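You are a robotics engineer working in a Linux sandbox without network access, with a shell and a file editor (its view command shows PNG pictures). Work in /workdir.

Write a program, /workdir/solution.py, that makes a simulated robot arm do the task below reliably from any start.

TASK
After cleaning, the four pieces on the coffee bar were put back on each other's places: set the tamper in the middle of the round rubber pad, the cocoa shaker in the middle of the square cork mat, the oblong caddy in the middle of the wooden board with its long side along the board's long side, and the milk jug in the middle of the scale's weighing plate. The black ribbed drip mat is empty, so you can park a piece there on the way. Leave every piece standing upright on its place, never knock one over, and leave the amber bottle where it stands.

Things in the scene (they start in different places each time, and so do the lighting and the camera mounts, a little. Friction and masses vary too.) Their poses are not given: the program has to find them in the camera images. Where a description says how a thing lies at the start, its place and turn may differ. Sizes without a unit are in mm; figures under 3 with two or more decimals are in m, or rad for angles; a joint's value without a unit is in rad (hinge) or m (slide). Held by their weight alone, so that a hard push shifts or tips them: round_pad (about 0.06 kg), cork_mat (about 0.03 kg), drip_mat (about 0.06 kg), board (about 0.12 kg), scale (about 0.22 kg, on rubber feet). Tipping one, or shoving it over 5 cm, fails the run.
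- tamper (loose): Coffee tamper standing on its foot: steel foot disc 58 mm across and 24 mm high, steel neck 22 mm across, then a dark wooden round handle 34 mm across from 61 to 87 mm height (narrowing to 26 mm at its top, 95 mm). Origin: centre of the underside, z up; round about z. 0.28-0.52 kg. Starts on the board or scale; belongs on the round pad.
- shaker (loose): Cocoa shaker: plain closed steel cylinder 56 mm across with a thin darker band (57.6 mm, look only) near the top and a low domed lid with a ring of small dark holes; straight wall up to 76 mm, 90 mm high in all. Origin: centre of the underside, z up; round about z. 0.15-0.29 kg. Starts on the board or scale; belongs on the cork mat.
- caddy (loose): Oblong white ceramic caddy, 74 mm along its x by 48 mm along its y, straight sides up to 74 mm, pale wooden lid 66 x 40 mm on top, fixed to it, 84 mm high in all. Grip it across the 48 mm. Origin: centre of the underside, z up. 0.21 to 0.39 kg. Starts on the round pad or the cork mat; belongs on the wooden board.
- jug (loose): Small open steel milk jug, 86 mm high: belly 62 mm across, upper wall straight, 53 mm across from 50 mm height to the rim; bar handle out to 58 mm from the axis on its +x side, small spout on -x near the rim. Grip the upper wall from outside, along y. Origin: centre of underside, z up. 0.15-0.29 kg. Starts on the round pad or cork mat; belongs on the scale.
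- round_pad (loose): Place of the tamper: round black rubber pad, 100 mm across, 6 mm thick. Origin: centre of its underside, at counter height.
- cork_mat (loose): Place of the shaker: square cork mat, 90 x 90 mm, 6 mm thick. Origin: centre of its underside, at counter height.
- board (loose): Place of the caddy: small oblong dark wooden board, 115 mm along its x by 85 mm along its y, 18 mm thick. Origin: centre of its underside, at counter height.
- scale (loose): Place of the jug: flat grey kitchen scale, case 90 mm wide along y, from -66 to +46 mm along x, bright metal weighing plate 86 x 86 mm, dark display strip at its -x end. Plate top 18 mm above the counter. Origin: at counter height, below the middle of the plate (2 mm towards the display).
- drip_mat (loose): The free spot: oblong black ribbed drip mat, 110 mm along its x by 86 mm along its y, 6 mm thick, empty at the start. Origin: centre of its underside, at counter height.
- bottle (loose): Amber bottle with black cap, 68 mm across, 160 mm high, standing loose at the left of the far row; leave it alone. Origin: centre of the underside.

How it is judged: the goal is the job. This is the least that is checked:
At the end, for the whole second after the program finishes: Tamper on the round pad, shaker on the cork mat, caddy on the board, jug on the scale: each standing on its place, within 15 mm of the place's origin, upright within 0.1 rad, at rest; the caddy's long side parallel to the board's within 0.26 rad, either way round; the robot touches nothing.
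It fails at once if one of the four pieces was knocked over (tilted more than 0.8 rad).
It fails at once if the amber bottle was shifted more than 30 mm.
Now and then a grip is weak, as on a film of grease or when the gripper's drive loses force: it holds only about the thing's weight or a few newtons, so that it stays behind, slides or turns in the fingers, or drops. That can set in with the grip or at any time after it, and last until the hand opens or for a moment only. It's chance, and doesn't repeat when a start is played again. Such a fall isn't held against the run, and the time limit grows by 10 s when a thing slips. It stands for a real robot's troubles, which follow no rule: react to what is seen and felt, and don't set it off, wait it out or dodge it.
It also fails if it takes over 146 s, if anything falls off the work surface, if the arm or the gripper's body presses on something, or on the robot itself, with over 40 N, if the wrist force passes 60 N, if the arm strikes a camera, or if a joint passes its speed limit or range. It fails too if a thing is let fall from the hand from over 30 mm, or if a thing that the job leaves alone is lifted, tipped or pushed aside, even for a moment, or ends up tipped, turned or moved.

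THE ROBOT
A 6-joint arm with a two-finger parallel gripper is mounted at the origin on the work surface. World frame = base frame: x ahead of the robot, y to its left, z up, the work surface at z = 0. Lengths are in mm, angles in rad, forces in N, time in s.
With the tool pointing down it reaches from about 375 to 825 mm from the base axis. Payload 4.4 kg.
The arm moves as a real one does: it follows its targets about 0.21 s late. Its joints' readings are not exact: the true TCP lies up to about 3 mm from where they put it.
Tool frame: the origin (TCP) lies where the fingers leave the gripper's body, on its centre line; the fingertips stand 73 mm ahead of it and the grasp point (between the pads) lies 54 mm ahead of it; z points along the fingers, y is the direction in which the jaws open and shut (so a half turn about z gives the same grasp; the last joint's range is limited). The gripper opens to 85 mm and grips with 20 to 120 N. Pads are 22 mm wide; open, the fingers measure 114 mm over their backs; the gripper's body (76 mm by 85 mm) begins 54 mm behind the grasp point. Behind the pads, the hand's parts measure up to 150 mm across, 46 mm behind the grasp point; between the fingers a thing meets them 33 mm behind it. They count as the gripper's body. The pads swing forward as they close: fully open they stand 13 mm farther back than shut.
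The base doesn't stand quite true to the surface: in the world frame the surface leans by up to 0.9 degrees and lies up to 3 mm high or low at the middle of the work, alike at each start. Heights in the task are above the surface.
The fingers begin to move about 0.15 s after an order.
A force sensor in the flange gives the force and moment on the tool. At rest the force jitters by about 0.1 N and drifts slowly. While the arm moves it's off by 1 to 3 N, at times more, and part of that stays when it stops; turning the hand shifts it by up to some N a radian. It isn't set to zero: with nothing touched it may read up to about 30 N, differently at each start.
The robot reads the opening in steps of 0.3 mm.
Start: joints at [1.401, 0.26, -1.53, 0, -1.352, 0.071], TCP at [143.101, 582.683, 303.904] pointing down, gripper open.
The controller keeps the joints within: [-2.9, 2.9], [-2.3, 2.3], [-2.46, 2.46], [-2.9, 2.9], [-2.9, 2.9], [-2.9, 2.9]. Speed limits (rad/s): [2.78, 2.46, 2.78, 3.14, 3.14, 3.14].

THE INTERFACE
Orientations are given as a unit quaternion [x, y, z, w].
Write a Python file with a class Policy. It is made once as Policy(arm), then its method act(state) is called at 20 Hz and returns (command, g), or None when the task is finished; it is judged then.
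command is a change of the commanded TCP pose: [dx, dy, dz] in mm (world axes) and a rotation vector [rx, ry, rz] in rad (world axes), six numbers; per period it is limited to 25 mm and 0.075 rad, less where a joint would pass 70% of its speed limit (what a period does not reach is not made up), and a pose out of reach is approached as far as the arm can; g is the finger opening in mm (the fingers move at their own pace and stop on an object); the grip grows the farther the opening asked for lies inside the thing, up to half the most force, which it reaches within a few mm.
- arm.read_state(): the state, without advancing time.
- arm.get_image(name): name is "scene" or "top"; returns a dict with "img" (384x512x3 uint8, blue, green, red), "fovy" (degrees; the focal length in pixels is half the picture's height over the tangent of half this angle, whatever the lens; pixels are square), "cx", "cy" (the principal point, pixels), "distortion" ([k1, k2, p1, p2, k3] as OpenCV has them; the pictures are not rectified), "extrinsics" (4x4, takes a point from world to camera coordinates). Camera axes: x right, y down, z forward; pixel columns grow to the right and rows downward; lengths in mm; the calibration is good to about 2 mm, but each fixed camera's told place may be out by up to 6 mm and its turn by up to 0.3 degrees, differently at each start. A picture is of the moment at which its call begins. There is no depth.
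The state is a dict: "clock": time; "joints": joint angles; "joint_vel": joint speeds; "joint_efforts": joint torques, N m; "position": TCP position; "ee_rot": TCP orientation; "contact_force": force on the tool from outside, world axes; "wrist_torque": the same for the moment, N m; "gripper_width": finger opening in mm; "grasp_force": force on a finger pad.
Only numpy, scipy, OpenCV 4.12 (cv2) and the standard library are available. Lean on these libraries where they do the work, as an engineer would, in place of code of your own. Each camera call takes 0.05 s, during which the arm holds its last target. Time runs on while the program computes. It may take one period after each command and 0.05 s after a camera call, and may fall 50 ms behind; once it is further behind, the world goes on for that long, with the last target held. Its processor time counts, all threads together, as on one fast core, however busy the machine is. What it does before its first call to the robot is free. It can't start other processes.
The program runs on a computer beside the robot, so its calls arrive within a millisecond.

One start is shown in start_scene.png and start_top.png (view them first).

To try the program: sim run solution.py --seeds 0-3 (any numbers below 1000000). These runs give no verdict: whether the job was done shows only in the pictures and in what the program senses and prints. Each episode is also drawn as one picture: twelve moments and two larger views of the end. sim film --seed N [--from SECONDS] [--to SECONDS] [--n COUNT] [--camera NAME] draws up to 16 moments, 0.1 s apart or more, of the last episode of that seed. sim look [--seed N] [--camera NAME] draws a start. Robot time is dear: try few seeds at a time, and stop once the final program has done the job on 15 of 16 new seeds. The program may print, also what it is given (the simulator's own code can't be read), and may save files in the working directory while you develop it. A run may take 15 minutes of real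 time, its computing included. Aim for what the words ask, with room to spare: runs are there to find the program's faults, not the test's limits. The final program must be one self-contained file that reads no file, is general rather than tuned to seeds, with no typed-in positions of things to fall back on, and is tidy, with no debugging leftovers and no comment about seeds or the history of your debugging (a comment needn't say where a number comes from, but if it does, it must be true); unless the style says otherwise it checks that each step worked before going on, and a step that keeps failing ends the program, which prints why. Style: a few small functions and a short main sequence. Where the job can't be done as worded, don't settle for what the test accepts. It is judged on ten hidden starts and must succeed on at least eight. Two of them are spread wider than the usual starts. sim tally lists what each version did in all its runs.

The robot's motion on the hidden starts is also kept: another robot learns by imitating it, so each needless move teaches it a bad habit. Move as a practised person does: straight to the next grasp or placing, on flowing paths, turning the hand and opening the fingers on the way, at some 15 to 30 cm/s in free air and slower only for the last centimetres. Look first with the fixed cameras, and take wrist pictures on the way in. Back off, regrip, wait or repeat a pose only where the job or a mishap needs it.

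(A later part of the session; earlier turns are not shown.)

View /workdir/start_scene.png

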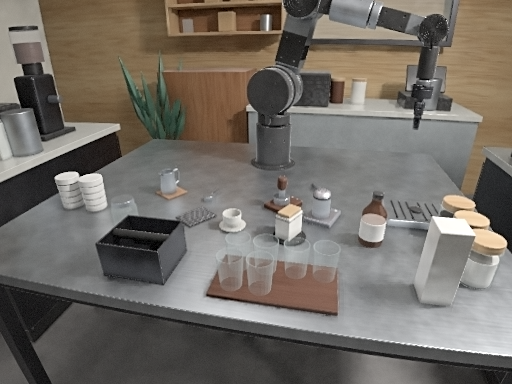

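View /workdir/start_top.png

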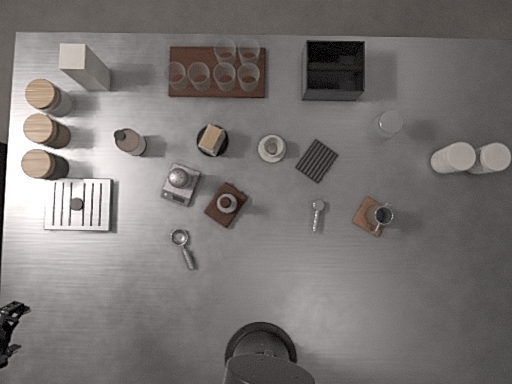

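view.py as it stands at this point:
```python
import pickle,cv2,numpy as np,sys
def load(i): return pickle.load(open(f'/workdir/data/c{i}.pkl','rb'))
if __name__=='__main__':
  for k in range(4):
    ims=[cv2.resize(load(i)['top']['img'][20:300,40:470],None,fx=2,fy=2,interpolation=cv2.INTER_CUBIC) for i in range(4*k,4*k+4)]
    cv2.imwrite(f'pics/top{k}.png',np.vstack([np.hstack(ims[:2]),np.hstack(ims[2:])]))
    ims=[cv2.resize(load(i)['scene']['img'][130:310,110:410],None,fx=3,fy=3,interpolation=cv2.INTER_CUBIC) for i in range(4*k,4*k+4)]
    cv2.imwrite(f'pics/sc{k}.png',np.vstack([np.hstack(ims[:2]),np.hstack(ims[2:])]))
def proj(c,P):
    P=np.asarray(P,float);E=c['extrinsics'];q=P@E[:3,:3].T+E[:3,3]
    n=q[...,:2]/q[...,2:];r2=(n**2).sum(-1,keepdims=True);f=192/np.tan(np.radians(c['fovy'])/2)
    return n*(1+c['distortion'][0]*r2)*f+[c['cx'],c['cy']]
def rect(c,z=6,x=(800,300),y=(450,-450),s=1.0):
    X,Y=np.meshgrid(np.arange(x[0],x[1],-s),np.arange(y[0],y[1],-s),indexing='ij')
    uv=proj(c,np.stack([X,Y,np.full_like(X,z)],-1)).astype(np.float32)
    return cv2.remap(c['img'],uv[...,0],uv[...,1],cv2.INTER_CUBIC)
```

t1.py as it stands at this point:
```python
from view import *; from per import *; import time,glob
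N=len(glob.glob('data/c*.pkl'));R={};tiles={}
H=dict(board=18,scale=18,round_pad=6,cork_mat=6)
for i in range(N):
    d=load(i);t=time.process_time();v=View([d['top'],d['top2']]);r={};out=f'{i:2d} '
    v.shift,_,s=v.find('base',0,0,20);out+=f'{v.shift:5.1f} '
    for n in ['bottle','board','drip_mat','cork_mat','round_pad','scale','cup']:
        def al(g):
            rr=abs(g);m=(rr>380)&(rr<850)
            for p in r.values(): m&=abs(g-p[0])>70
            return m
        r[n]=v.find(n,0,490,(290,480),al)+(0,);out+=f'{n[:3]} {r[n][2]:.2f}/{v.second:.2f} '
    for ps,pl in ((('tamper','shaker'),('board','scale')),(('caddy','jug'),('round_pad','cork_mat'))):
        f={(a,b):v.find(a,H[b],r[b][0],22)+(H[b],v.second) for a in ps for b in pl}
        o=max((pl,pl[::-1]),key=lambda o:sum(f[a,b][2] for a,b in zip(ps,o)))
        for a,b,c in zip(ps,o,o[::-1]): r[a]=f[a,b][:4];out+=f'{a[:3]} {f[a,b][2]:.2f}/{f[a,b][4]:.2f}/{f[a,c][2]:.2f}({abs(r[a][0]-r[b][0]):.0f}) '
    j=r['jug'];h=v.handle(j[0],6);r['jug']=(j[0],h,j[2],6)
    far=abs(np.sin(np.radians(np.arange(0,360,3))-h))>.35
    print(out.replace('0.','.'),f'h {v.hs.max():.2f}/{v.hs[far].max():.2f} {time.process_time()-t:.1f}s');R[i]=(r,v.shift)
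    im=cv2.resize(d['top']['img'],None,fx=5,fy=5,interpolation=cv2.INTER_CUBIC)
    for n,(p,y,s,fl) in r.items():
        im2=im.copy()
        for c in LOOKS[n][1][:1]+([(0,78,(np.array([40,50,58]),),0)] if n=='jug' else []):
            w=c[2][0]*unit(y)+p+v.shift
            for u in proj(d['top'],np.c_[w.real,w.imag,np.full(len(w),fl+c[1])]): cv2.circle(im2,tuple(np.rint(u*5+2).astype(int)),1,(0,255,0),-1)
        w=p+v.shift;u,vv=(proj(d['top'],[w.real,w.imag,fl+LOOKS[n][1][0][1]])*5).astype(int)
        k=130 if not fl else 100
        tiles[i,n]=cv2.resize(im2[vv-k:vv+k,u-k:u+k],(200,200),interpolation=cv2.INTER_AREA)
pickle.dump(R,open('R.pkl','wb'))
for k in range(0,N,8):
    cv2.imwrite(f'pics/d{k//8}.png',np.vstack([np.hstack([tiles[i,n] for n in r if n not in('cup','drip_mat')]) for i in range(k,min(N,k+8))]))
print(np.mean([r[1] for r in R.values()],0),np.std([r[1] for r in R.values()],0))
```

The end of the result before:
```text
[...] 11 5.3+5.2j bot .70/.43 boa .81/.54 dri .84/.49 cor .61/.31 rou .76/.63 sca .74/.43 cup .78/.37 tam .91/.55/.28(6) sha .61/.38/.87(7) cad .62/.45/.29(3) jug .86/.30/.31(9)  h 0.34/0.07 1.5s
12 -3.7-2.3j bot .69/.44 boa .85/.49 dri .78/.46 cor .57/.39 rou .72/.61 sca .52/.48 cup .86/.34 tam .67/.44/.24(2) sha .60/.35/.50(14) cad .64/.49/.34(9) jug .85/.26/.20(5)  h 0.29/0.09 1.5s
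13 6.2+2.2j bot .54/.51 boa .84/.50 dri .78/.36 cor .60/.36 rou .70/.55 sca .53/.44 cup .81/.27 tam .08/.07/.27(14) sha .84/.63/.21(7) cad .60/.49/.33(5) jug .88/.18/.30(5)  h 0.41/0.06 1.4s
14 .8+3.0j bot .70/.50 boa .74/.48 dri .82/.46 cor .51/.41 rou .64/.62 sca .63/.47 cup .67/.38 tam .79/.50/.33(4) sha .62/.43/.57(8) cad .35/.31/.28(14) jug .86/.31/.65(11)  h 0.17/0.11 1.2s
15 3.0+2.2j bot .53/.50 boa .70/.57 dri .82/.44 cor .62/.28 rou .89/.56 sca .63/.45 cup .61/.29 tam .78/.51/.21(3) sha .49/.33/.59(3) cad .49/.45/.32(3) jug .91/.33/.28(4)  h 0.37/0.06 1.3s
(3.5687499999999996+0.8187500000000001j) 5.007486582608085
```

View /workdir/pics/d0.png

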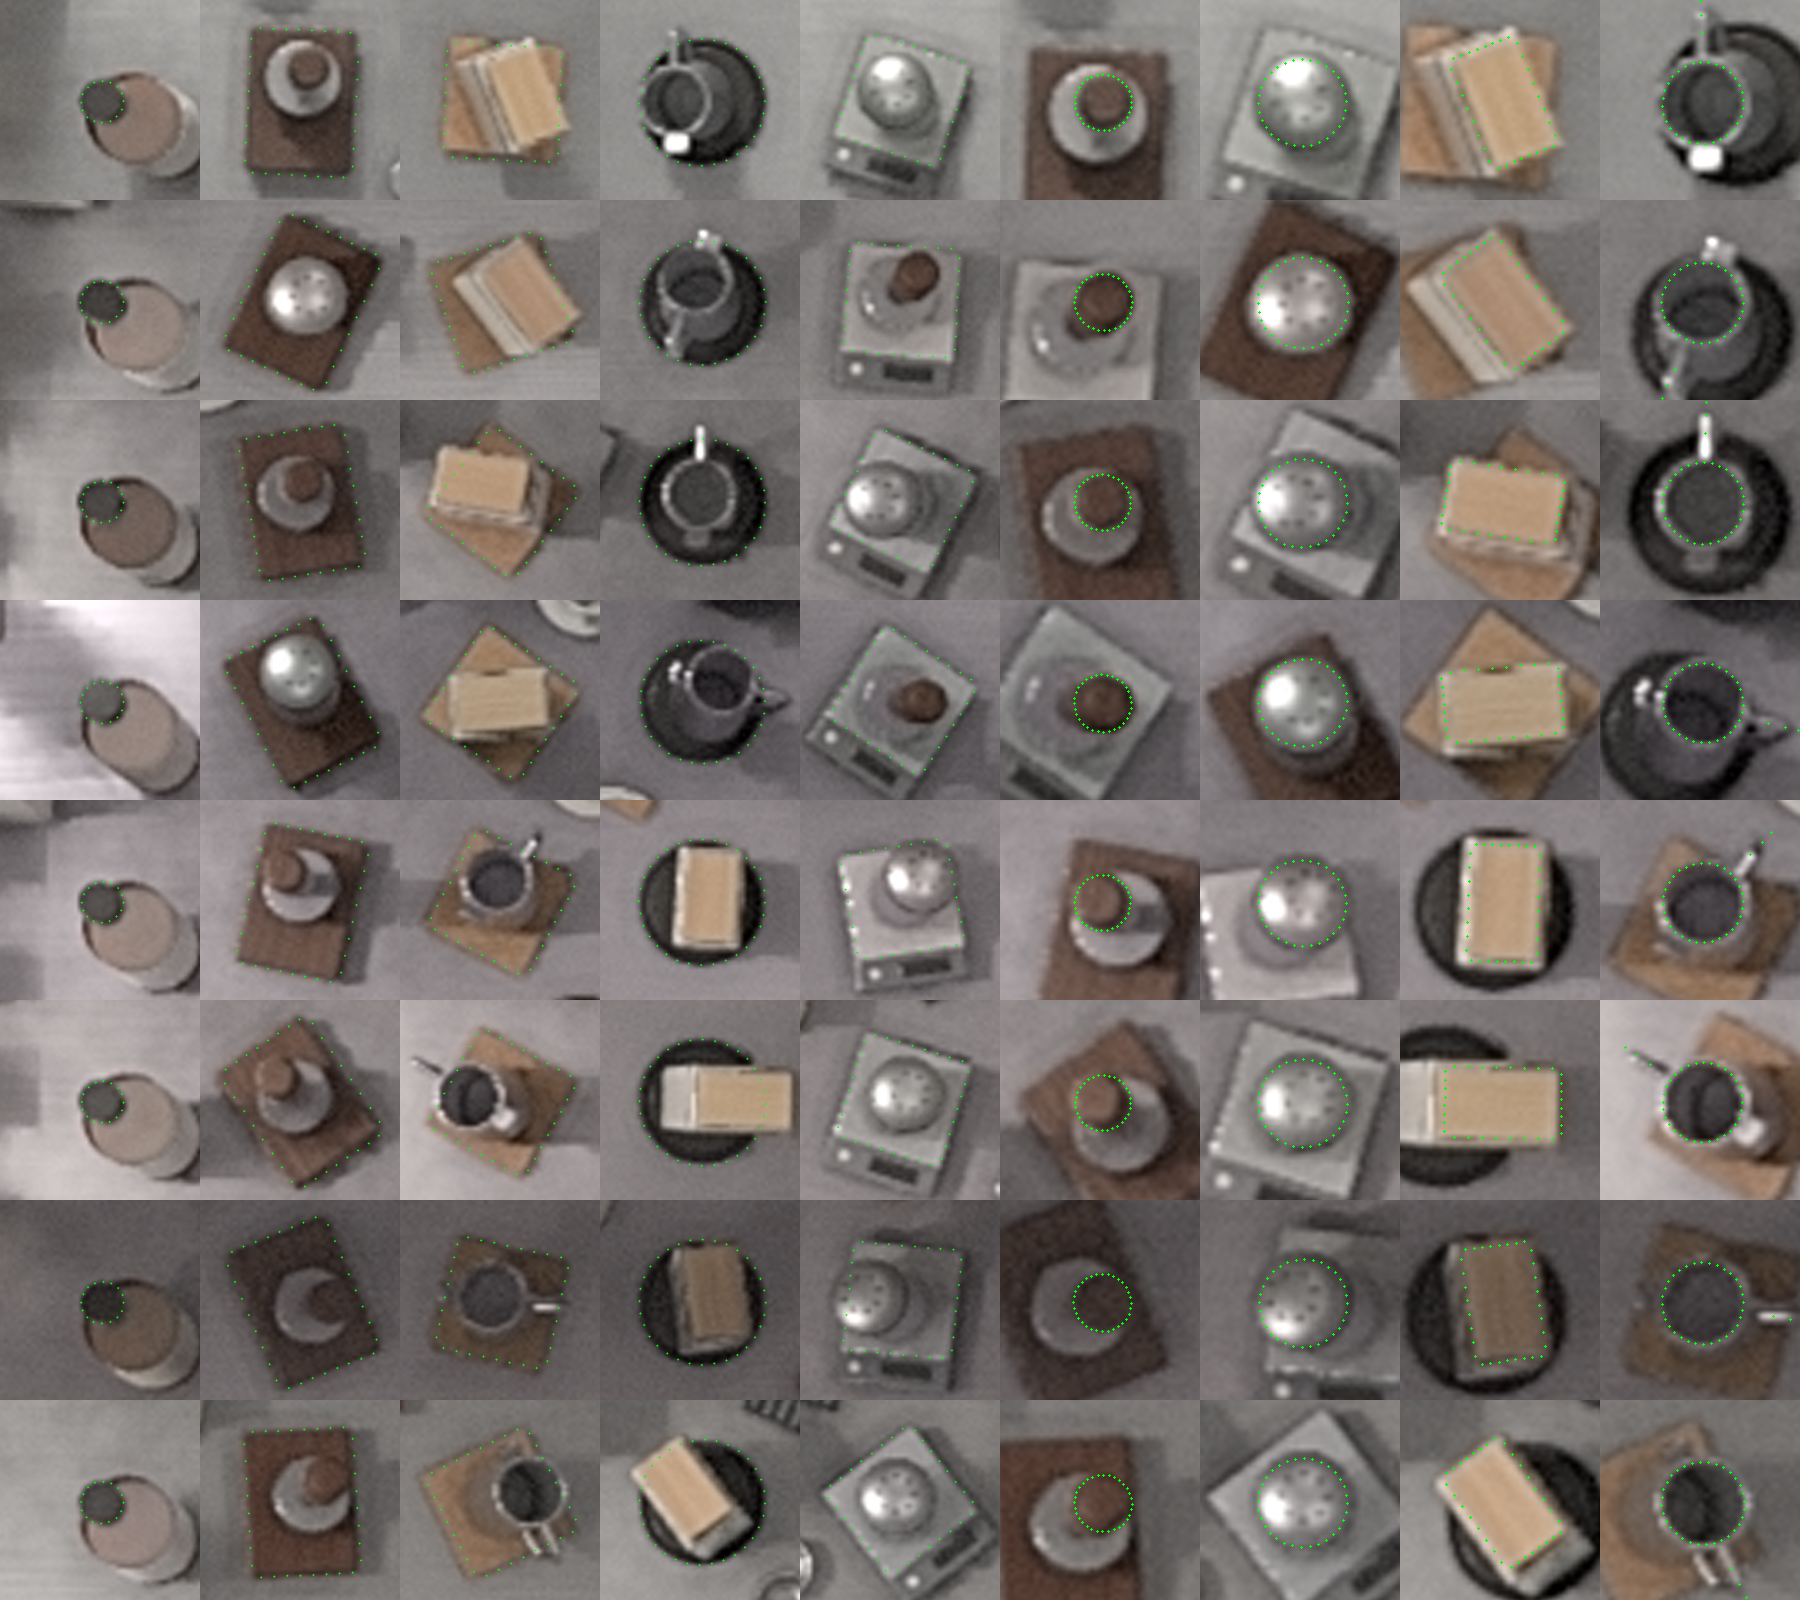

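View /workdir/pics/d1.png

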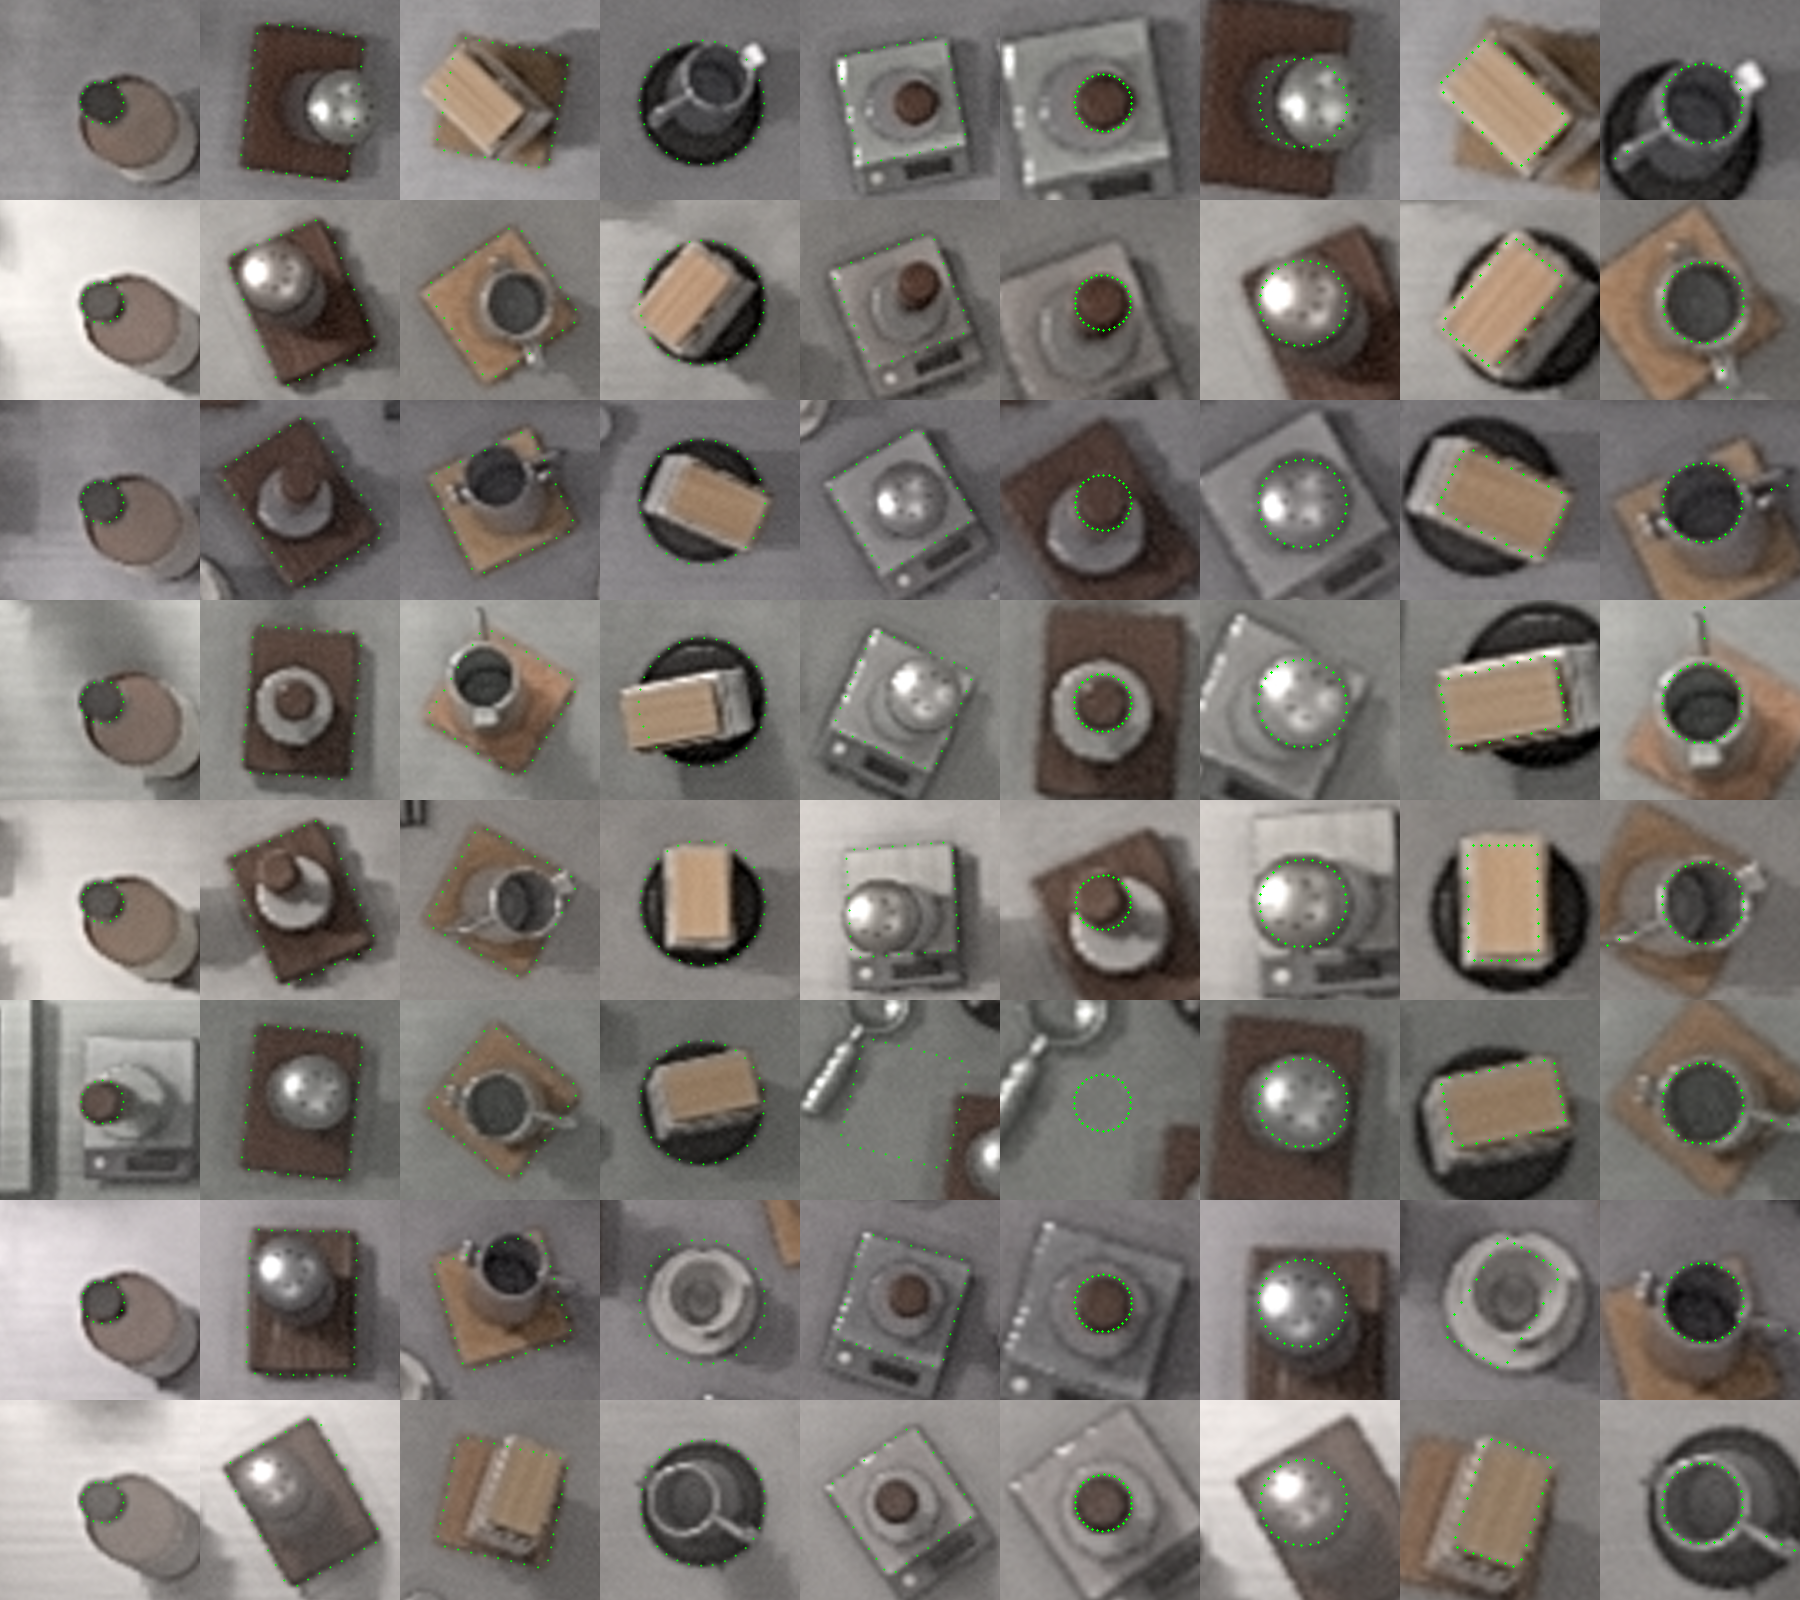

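```bash
cd /workdir; cat > solution.py <<'E'
"""Put the four coffee bar pieces back on their own places.

Things are found by matching their outlines in the top camera, whose mounting error is first
taken out by finding the robot's own base. Points on the counter are complex numbers x + iy in
mm, and heights are above the counter. The motions are generators that yield one command a period.
"""
from collections import namedtuple
from dataclasses import dataclass

import cv2
import numpy as np
from numpy.lib.stride_tricks import sliding_window_view
from scipy.ndimage import gaussian_filter1d
from scipy.spatial import ConvexHull
from scipy.spatial.transform import Rotation

PI = np.pi
PERIOD = 0.05
TCP_TO_GRASP, GRASP_TO_TIPS = 54, 19
FREE_SPEED, ACCELERATION, TURN_RATE = 280, 800, 1.2
CLUTTER_HEIGHT, MARGIN = 60, 20

Piece = namedtuple("Piece", "home width grip_height")
PIECES = {
    "tamper": Piece("round_pad", 34, 72),
    "shaker": Piece("cork_mat", 56, 64),
    "caddy": Piece("board", 48, 58),
    "jug": Piece("scale", 53, 69),
}
BULK = {"tamper": (29, 95), "shaker": (29, 90), "caddy": (44, 84), "jug": (58, 86), "bottle": (34, 160)}
PLACE_TOP = {"board": 18, "drip_mat": 6, "cork_mat": 6, "round_pad": 6, "scale": 18}
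STARTS = {("tamper", "shaker"): ("board", "scale"), ("caddy", "jug"): ("round_pad", "cork_mat")}


class GiveUp(Exception):
    """The job cannot go on."""


@dataclass
class Pose:
    at: complex
    yaw: float = 0.0
    floor: float = 0.0
    score: float = 0.0


def unit(angle):
    return np.exp(1j * angle)


def counter_z(at):
    """World z of the counter."""
    return 0 * at.real


# ---------------------------------------------------------------- seeing

def circle(radius, n=32, at=0, arc=PI):
    normals = unit(np.linspace(-arc, arc, n, endpoint=False))
    return at + radius * normals, normals


def box(length, width, n=8, at=0):
    normals = np.repeat([1, 1j, -1, -1j], n)
    points = normals * (0.5 + 1j * np.tile(np.linspace(-0.42, 0.42, n), 4))
    return at + points.real * length + 1j * points.imag * width, normals


# name: (turn after which it looks the same, [(cue, height, outline, weight), ...])
LOOKS = {
    "base": (0, [("dark", 14, circle(106, 48, arc=1.5), 1)]),
    "bottle": (0, [("dark", 155, circle(15, 16), .5), ("warm", 90, circle(34), .5)]),
    "board": (PI, [("dark", 18, box(115, 85), .5), ("warm", 18, box(115, 85), .5)]),
    "drip_mat": (PI, [("dark", 6, box(110, 86), .6), ("edge", 6, (box(80, 50)[0], np.full(32, 1j)), .4)]),
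    "cork_mat": (PI / 2, [("warm", 6, box(90, 90), .7), ("edge", 6, box(90, 90), .3)]),
    "round_pad": (0, [("dark", 6, circle(50), .5), ("edge", 6, circle(50), .3),
                      ("level", 6, circle(56), .3), ("level", 6, circle(43), -.3)]),
    "scale": (2 * PI, [("bright", 18, box(86, 86, at=2), .35), ("edge", 18, box(86, 86, at=2), .2),
                       ("dark", 16, box(14, 39, 3, -55 - 8j), .3), ("bright", 16, circle(5, 6, -55 + 32j), .15)]),
    "tamper": (0, [("warm", 85, circle(16), .4), ("dark", 85, circle(17), .3), ("edge", 23, circle(29), .3)]),
    "shaker": (0, [("bright", 79, circle(25), .3), ("edge", 74, circle(28.5), .35), ("edge", 2, circle(28), .1),
                   ("speck", 87, circle(14), .6)]),
    "caddy": (PI, [("warm", 84, box(66, 40), .2), ("edge", 84, box(66, 40), .25), ("edge", 74, box(74, 48), .2),
                   ("plain", 84, box(54, 28), .25), ("bright", 74, box(74, 48), .1)]),
    "jug": (0, [("dark", 86, circle(23), .5), ("bright", 86, circle(28), .3), ("edge", 86, circle(23), .2)]),
}


def cue_field(cue, patch, step, knee):
    """A cue's strength over a patch, and how many times it turns as the outline turns once.

    Gradients steeper than the knee all count alike, which makes the cues proof against lighting.
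    """
    plane = patch[..., {"warm": 1, "speck": 2}.get(cue, 0)]
    if cue in ("level", "speck"):
        return plane, 0
    slope = (cv2.Scharr(plane, -1, 0, 1) + 1j * cv2.Scharr(plane, -1, 1, 0)) / np.float32(32 * step)
    slope /= np.hypot(abs(slope), np.float32(knee))
    if cue == "plain":
        return 1 - abs(slope), 0
    if cue == "edge":
        return slope * slope, 2
    return (slope if cue == "dark" else -slope), 1


class View:
    """A look through the top camera. `shift` is how far off it sees points on the counter."""

    def __init__(self, shots, shift=0):
        self.camera, self.shift = shots[0], shift
        logs = np.log(np.mean([shot["img"] for shot in shots], 0, dtype=np.float32) + 12)
        light, warmth = logs.mean(2), logs[..., 2] - logs[..., 0]
        specks = np.tanh(cv2.morphologyEx(light, cv2.MORPH_BLACKHAT, np.ones((3, 3))) / 0.1)
        self.maps = cv2.GaussianBlur(np.dstack([light, warmth, specks]), None, 0.5)

    def sample(self, at, height):
        """Log lightness, warmth and dark specks at a 2-D array of points at one height."""
        camera, seen = self.camera, at + self.shift
        world = np.dstack([seen.real, seen.imag, counter_z(at) + height])
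        local = world @ camera["extrinsics"][:3, :3].T + camera["extrinsics"][:3, 3]
        ray = local[..., :2] / local[..., 2:]
        ray *= 1 + camera["distortion"][0] * (ray * ray).sum(-1, keepdims=True)
        focal = len(self.maps) / 2 / np.tan(np.radians(camera["fovy"]) / 2)
        pixels = (ray * focal + (camera["cx"], camera["cy"])).astype(np.float32)
        return cv2.remap(self.maps, pixels, None, cv2.INTER_CUBIC, borderMode=cv2.BORDER_REPLICATE)

    def match(self, name, near, span, step, yaws, knee, allowed=None):
        """The best fitting pose on a grid of positions and turns."""
        nx, ny = np.ceil(np.broadcast_to(span, 2) / step).astype(int)
        total = np.zeros((len(yaws), 2 * nx + 1, 2 * ny + 1), np.float32)
        for cue, height, (points, normals), weight in LOOKS[name][1]:
            rim = int(abs(points).max() / step) + 3
            x, y = np.ogrid[-nx - rim:nx + rim + 1, -ny - rim:ny + rim + 1]
            grid = near.at + step * (x + 1j * y)
            field, order = cue_field(cue, self.sample(grid, near.floor + height), step, knee)
            windows = sliding_window_view(field, total.shape[1:])
            for k, yaw in enumerate(yaws):
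                cells = np.round(points * unit(yaw) / step) + rim * (1 + 1j)
                gains = (weight / len(cells) * np.conj(normals * unit(yaw)) ** order).astype(np.complex64)
                total[k] += np.einsum("p,pxy", gains, windows[cells.real.astype(int), cells.imag.astype(int)]).real
        grid = grid[rim:-rim, rim:-rim]
        if allowed:
            total[:, ~allowed(grid)] = -1
        k, i, j = np.unravel_index(total.argmax(), total.shape)
        return Pose(grid[i, j], yaws[k], near.floor, total[k, i, j])

    def find(self, name, near, span, allowed=None):
        """Find a thing standing at the height of `near`, within `span` of it."""
        symmetry = LOOKS[name][0]
        yaws = np.arange(0, symmetry, PI / 18) if symmetry else [0.0]
        rough = self.match(name, near, span, 3.5 if np.max(span) > 150 else 1.5, yaws, 0.015, allowed)
        yaws = rough.yaw + np.linspace(-0.15, 0.15, 13) if symmetry else [0.0]
        pose = self.match(name, rough, 4, 0.7, yaws, 0.04)
        pose.score = rough.score
        if name == "jug":
            pose.yaw = self.handle_direction(pose)
        return pose

    def handle_direction(self, jug):
        """The direction with a thin bar standing out from the jug's rim, and the spout opposite."""
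        angles = np.radians(np.arange(0, 360, 3))

        def ridge(radii, height, flank):
            middle, left, right = (self.sample(jug.at + np.outer(unit(angles), radii + side), jug.floor + height)
                                   for side in (0, 1j * flank, -1j * flank))
            contrast = np.maximum(middle - np.maximum(left, right), np.minimum(left, right) - middle)
            return contrast[..., :2].clip(0, 0.4).sum(-1).mean(1)

        return angles[np.argmax(ridge(np.arange(32, 57, 2), 78, 6) + 0.5 * ridge(-np.arange(30, 39, 2), 84, 12))]


def survey(view):
    """Poses of the places, the pieces on them and the bottle."""
    things = {}

    def vacant(at):
        return np.all([abs(at) > 360, abs(at) < 850] + [abs(at - pose.at) > 70 for pose in things.values()], 0)

    for name in (*PLACE_TOP, "bottle"):
        things[name] = view.find(name, Pose(490), (300, 500), vacant)
    for pieces, places in STARTS.items():
        options = [{piece: view.find(piece, Pose(things[place].at, floor=PLACE_TOP[place]), 22)
                    for piece, place in zip(pieces, order)} for order in (places, places[::-1])]
        things.update(max(options, key=lambda found: sum(pose.score for pose in found.values())))
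    return things


# ---------------------------------------------------------------- planning

def next_move(spots, homes, park, hand_at):
    """(travel, piece, place) for the first move of the shortest way to bring all pieces home."""
    def free(at, piece):
        return all(abs(at - spot) > 75 for other, spot in spots.items() if other != piece)

    astray = [piece for piece in spots if abs(spots[piece] - homes[piece]) > 10]
    moves = [(piece, homes[piece], PIECES[piece].home) for piece in astray if free(homes[piece], piece)]
    if not moves and free(park, None):
        moves = [(piece, park, "drip_mat") for piece in astray]
    options = [(abs(spots[piece] - hand_at) + abs(to - spots[piece])
                + next_move({**spots, piece: to}, homes, park, to)[0], piece, place) for piece, to, place in moves]
    return min(options, default=(np.inf if astray else 0, None, None))


def awkwardness(at, yaws, things, piece):
    """Cost, in rad of turning, of each hand yaw at a spot: for close neighbours and the wrist's limit."""
    cost = 100.0 * (abs(np.angle(at) + 43 / abs(at) - yaws) > 2.7)
    for name, pose in things.items():
        if name != piece and abs(pose.at - at) > 50:
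            local = (pose.at - at) * unit(-yaws)
            gap = np.hypot(local.real, np.maximum(abs(local.imag) - 55, 0)) - 20
            if piece == "jug":
                gap = np.minimum(gap, np.hypot(np.maximum(abs(local.real) - 58, 0), local.imag))
            cost += 0.05 * np.maximum(25 + BULK.get(name, (30,))[0] - gap, 0)
    return cost


def choose_yaws(things, piece, place, yaw_now):
    """Hand yaws for the grasp and the placing, with the least turning that keeps clear."""
    any_yaw, half_turns = yaw_now + np.radians(np.arange(-270, 270, 5)), PI * np.arange(-3, 3)
    grasps = things[piece].yaw + half_turns if piece in ("caddy", "jug") else any_yaw
    puts = things[place].yaw + half_turns if (piece, place) == ("caddy", "board") else any_yaw
    cost = (abs(grasps - yaw_now) + awkwardness(things[piece].at, grasps, things, piece))[:, None] \
        + abs(grasps[:, None] - puts) + awkwardness(things[place].at, puts, things, piece)
    i, j = np.unravel_index(cost.argmin(), cost.shape)
    return grasps[i], puts[j]


def arch(start, goal, hang, obstacles):
    """Corners [x, y, height, yaw] of a way up, over the obstacles and down.

    `hang` is how far the lowest moving thing is below the grasp point.
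    """
    a, b = complex(*start[:2]), complex(*goal[:2])
    share = np.linspace(0, 1, 41)
    line = a + share * (b - a)
    line *= np.maximum(1, min(430, abs(a), abs(b)) / abs(line))
    need = np.full(share.shape, CLUTTER_HEIGHT)
    for at, radius, top in obstacles:
        need = np.where(abs(line - at) < radius + 75, np.maximum(need, top), need)
    need = need + MARGIN + hang + min(20, abs(b - a) / 15) * np.sin(PI * share)
    need[[0, -1]] = np.maximum(need[[0, -1]], (start[2], goal[2]))
    hull = ConvexHull(np.r_[np.c_[share, need], [[0, -1], [1, -1]]]).vertices
    hull = np.sort(hull[hull < len(share)])
    yaws = start[3] + share * (goal[3] - start[3])
    return np.vstack([start, np.c_[line.real, line.imag, np.interp(share, share[hull], need[hull]), yaws], goal])


def timed(corners, end_speed=0.0):
    """One pose a period along the corners, rounded off, slowing for bends and for the end."""
    metric = (1, 1, 1, FREE_SPEED / TURN_RATE)
    marks = np.r_[0, np.linalg.norm(np.diff(corners * metric, axis=0), axis=1).cumsum()]
    s = np.linspace(0, marks[-1] + 1e-6, int(marks[-1]) + 3)
    path = np.column_stack([np.interp(s, marks, column) for column in corners.T])
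    path = gaussian_filter1d(np.pad(path, ((60, 60), (0, 0)), "reflect", reflect_type="odd"), 14, 0)[60:-60]
    bend = np.linalg.norm(np.gradient(np.gradient(path[:, :3], s, axis=0), s, axis=0), axis=1)
    s = np.r_[0, np.linalg.norm(np.diff(path * metric, axis=0), axis=1).cumsum()]
    limit = np.minimum(FREE_SPEED ** 2, 1.5 * ACCELERATION / (bend + 1e-9))
    limit[[0, -1]] = 1, end_speed ** 2 + 1
    speed = np.sqrt((limit + 2 * ACCELERATION * abs(s[:, None] - s)).min(1))
    t = np.r_[0, (2 * np.diff(s) / (speed[1:] + speed[:-1])).cumsum()]
    ticks = np.linspace(0, t[-1], int(t[-1] / PERIOD) + 2)[1:]
    return np.column_stack([np.interp(ticks, t, column) for column in path.T])


# ---------------------------------------------------------------- acting

class Policy:
    def __init__(self, arm):
        self.arm = arm
        self.steps = self.tidy_up()
        self.opening = 85.0

    def act(self, state):
        self.state = state
        try:
            return next(self.steps, None)
        except GiveUp as reason:
            print("Stopped:", reason)
            return None

    def tidy_up(self):
        self.target = self.hand()
        view = View([self.arm.get_image("top") for _ in range(3)])
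        self.shift = view.shift = view.find("base", Pose(0), 20).at
        self.things = things = survey(view)
        while True:
            spots = {name: things[name].at for name in PIECES}
            homes = {name: things[piece.home].at for name, piece in PIECES.items()}
            _, piece, place = next_move(spots, homes, things["drip_mat"].at, complex(*self.target[:2]))
            if not piece:
                break
            yield from self.move_piece(piece, place)
        yield from self.follow(timed(arch(self.target, [300, 500, 200, 1], 19, self.obstacles())))
        yield from self.wait(0.4)

    def hand(self):
        """Measured [x, y, height, yaw] of the grasp point."""
        x, y, z = self.state["position"]
        axis = Rotation.from_quat(self.state["ee_rot"]).as_matrix()[:, 0]
        guess = self.state["joints"][0] - self.state["joints"][5]
        yaw = guess + np.angle(complex(*axis[:2]) * unit(-guess))
        return np.array([x, y, z - TCP_TO_GRASP - counter_z(complex(x, y)), yaw])

    def command(self, pose):
        dx, dy, dz, turn = pose - self.target
        dz += counter_z(complex(*pose[:2])) - counter_z(complex(*self.target[:2]))
        self.target = np.array(pose)
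        return [dx, dy, dz, 0, 0, turn], self.opening

    def wait(self, seconds):
        for _ in range(round(seconds / PERIOD)):
            yield self.command(self.target)

    def follow(self, poses):
        for pose in poses:
            yield self.command(pose)

    def obstacles(self, held=None):
        return [(pose.at, BULK[name][0], pose.floor + BULK[name][1])
                for name, pose in self.things.items() if name in BULK and name != held]

    def move_piece(self, name, place):
        piece, pose, spot = PIECES[name], self.things[name], self.things[place]
        grasp_yaw, put_yaw = choose_yaws(self.things, name, place, self.target[3])
        goal = [pose.at.real, pose.at.imag, pose.floor + piece.grip_height, grasp_yaw]
        self.phase = "reach " + name
        poses = timed(arch(self.target, goal, GRASP_TO_TIPS, self.obstacles()))
        yield from self.follow(poses[:14])
        self.opening = min(85, piece.width + 28)
        yield from self.follow(poses[14:])
        yield from self.wait(0.1)
        self.phase = "close " + name
        self.opening = piece.width - 8
        yield from self.wait(0.9)
        self.phase = "carry " + name
        goal = [spot.at.real, spot.at.imag, PLACE_TOP[place] + piece.grip_height + 14, put_yaw]
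        yield from self.follow(timed(arch(self.target, goal, piece.grip_height, self.obstacles(name)), 15))
        self.phase = "touch " + name
        yield from self.wait(0.3)
        zero = self.state["contact_force"][2]
        for _ in range(60):
            yield self.command(self.target - (0, 0, 0.6, 0))
            if self.state["contact_force"][2] - zero > 3:
                break
        self.phase = "touched " + name
        yield from self.wait(0.3)
        self.phase = "open " + name
        self.opening = min(85, piece.width + 28)
        yield from self.wait(0.7)
        self.things[name] = Pose(spot.at, pose.yaw + put_yaw - grasp_yaw, PLACE_TOP[place])
E
cat > tail.py <<'E'

import pickle, os
_P = Policy
class _Arm:
    def __init__(s, arm): s.arm=arm; s.shots=[]; s.n=0
    def get_image(s, n):
        c=s.arm.get_image(n); s.shots.append((s.n,n,c)); return c
    def read_state(s): return s.arm.read_state()
class Policy(_P):
    def __init__(s, arm):
        super().__init__(_Arm(arm)); s.log=[]; s.extra=[]; s.lastph=None
    def where(s):
        g=s.steps; out=[]
        while g is not None and getattr(g,'gi_frame',None):
            out.append(g.gi_code.co_name); g=g.gi_yieldfrom
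        return '/'.join(out[1:])
    def act(s, st):
        s.arm.n=len(s.log)
        r=super().act(st)
        ph=getattr(s,'phase',None) or s.where()
        s.log.append(dict(st,target=s.target.copy(),hand=s.hand(),g=s.opening,ph=ph,held=getattr(s,'held',None)))
        if EXTRA and (ph!=s.lastph and ph.startswith(('open','close')) or r is None):
            s.extra.append((len(s.log),ph,s.arm.arm.get_image('top'),s.arm.arm.get_image('scene')))
        s.lastph=ph
        if r is None:
            i=0
            while True:
                try: f=open(f'/workdir/data/r{i}.pkl','xb'); break
                except FileExistsError: i+=1
            pickle.dump(dict(log=s.log,shots=s.arm.shots,extra=s.extra,shift=getattr(s,'shift',0),things={k:vars(v) for k,v in getattr(s,'things',{}).items()}),f); f.close()
            print('log',i)
        return r
E
cat > t3.py <<'E'
from view import *; from solution import *; import time,glob,sys
import solution as S
def starts():
    for i in range(len(glob.glob('data/c*.pkl'))):
        d=load(i); yield f'c{i}',[d['top'],d['top2']]
    for i in range(len(glob.glob('data/r*.pkl'))):
        d=pickle.load(open(f'data/r{i}.pkl','rb')); yield f'r{i}',[c for n,k,c in d['shots'] if n==0 and k=='top']
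if __name__=='__main__':
  tiles=[];sh=[]
  for key,shots in list(starts())[int(sys.argv[1]):]:
    t=time.process_time();v=View(shots);v.shift=v.find('base',Pose(0),20).at;T=survey(v);t=time.process_time()-t;out=f'{key:3} {v.shift:9.1f} ';sh.append(v.shift)
    for n,p in T.items():
        if n in PIECES: o=v.find(n,p,25,lambda g:abs(g-p.at)>7).score
        else:
            prev=list(T)[:list(T).index(n)]
            o=v.find(n,Pose(490),(300,500),lambda g:np.all([abs(g-p.at)>30,abs(g)>360,abs(g)<850]+[abs(g-T[k].at)>70 for k in prev],0)).score
        out+=f'{n[:3]} {p.score:.2f}/{o:.2f} '.replace('0.','.')
    print(out,f'{t:.1f}s',[round(min(abs(T[n].at-T[k].at) for k in PLACE_TOP)) for n in PIECES])
    im=cv2.resize(shots[0]['img'],None,fx=5,fy=5,interpolation=cv2.INTER_CUBIC);row=[]
    for n,p in T.items():
        im2=im.copy()
        for c in LOOKS[n][1][:1]+([(0,78,(np.array([40,50,58]),),0)] if n=='jug' else []):
            w=c[2][0]*unit(p.yaw)+p.at+v.shift
            for u in proj(shots[0],np.c_[w.real,w.imag,np.full(len(w),p.floor+c[1]+counter_z(p.at))]): cv2.circle(im2,tuple(np.rint(u*5+2).astype(int)),2,(0,255,0),-1)
        w=p.at+v.shift;u,vv=(proj(shots[0],[w.real,w.imag,p.floor+LOOKS[n][1][0][1]])*5).astype(int)
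        k=130 if not p.floor else 100
        row.append(cv2.resize(im2[vv-k:vv+k,u-k:u+k],(170,170),interpolation=cv2.INTER_AREA))
    tiles.append(np.hstack(row))
  for k in range(0,len(tiles),10): cv2.imwrite(f'pics/d{k//10}.png',np.vstack(tiles[k:k+10]))
  print(np.mean(sh))
E
OMP_NUM_THREADS=1 python3 t3.py 0; (cat solution.py; echo EXTRA=1; cat tail.py) > dev.py; sim run dev.py --seeds 0
```

```text
c0   0.0+9.0j boa .82/.51 dri .76/.55 cor .59/.26 rou .94/.50 sca .74/.40 bot .69/.39 tam .89/.54 sha .59/.53 cad .56/.43 jug .74/.38  2.0s [16, 12, 6, 3]
c1   7.6+1.5j boa .89/.53 dri .84/.61 cor .66/.28 rou .93/.53 sca .69/.38 bot .64/.50 tam .71/.49 sha .81/.61 cad .56/.43 jug .71/.30  2.1s [6, 2, 2, 3]
c2   9.0-0.1j boa .85/.54 dri .87/.58 cor .56/.27 rou 1.07/.51 sca .66/.38 bot .60/.41 tam .79/.42 sha .63/.52 cad .52/.40 jug .86/.29  2.0s [8, 1, 3, 7]
c3   3.1+3.0j boa .84/.53 dri .77/.57 cor .67/.25 rou .93/.57 sca .67/.44 bot .56/.40 tam .76/.51 sha .74/.48 cad .41/.40 jug .83/.29  1.4s [8, 10, 17, 6]
c4   0.0+1.5j boa .89/.56 dri .78/.71 cor .58/.40 rou .94/.50 sca .66/.43 bot .68/.48 tam .64/.48 sha .56/.45 cad .67/.50 jug .77/.26  1.8s [11, 4, 6, 5]
c5   3.8-5.2j boa .67/.55 dri .71/.58 cor .66/.28 rou .85/.51 sca .74/.43 bot .64/.43 tam .63/.40 sha .61/.55 cad .62/.46 jug .81/.28  1.8s [0, 3, 6, 6]
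c6   2.3-4.5j boa .80/.49 dri .72/.54 cor .64/.39 rou .80/.53 sca .62/.38 bot .74/.50 tam .66/.47 sha .62/.44 cad .58/.47 jug .85/.26  1.7s [4, 6, 4, 4]
c7   2.3-3.9j boa .85/.46 dri .73/.66 cor .51/.36 rou .91/.43 sca .87/.42 bot .69/.50 tam .72/.53 sha .64/.56 cad .60/.49 jug .87/.23  1.5s [7, 7, 2, 2]
c8   3.1-2.2j boa .75/.54 dri .79/.58 cor .67/.29 rou 1.00/.47 sca .72/.40 bot .77/.51 tam .82/.53 sha .58/.56 cad .44/.37 jug .78/.28  1.4s [3, 9, 2, 7]
c9   9.8+3.7j boa .85/.59 dri .86/.57 cor .59/.41 rou .87/.47 sca .78/.41 bot .70/.49 tam .75/.55 sha .63/.53 cad .58/.49 jug .89/.23  1.7s [6, 11, 2, 5]
c10  4.5+0.0j boa .75/.54 dri .78/.58 cor .57/.35 rou .77/.49 sca .71/.41 bot .68/.48 tam .66/.48 sha .62/.53 cad .57/.49 jug .78/.28  1.8s [7, 5, 3, 6]
c11  5.3+5.2j boa .81/.54 dri .84/.58 cor .61/.31 rou .88/.52 sca .72/.55 bot .70/.41 tam .91/.56 sha .54/.50 cad .56/.43 jug .86/.31  1.8s [6, 2, 3, 9]
c12 -3.7-2.3j boa .85/.49 dri .78/.55 cor .57/.39 rou .88/.50 sca .50/.43 bot .69/.43 tam .67/.48 sha .56/.46 cad .66/.49 jug .85/.27  1.5s [2, 13, 9, 5]
c13  6.2+2.2j boa .84/.50 dri .78/.55 cor .60/.36 rou .72/.45 sca .68/.47 bot .51/.40 tam .69/.50 sha .75/.57 cad .60/.45 jug .88/.19  1.6s [7, 7, 4, 5]
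c14  0.8+3.0j boa .74/.48 dri .82/.56 cor .51/.41 rou .59/.52 sca .57/.43 bot .70/.47 tam .79/.46 sha .62/.39 cad .58/.43 jug .86/.31  1.9s [5, 8, 5, 11]
c15  3.0+2.2j boa .70/.57 dri .82/.54 cor .62/.28 rou .92/.49 sca .59/.43 bot .53/.44 tam .78/.40 sha .46/.38 cad .52/.47 jug .91/.34  1.8s [3, 3, 2, 4]
(3.5687499999999996+0.8187500000000001j)
seed 0: stopped at 19.98 s: the force at the wrist passed 60 N (19.98 s, 1.08 s of it while the program computed)
  peaks (forces smoothed over 0.04 s; joint_speed as a share of its limit): {'wrist_N': 62.25, 'joint_speed': 0.4}
seed 0 drawn, picture: /workdir/pics/film_17_0.png
1 run
```

View /workdir/pics/film_17_0.png

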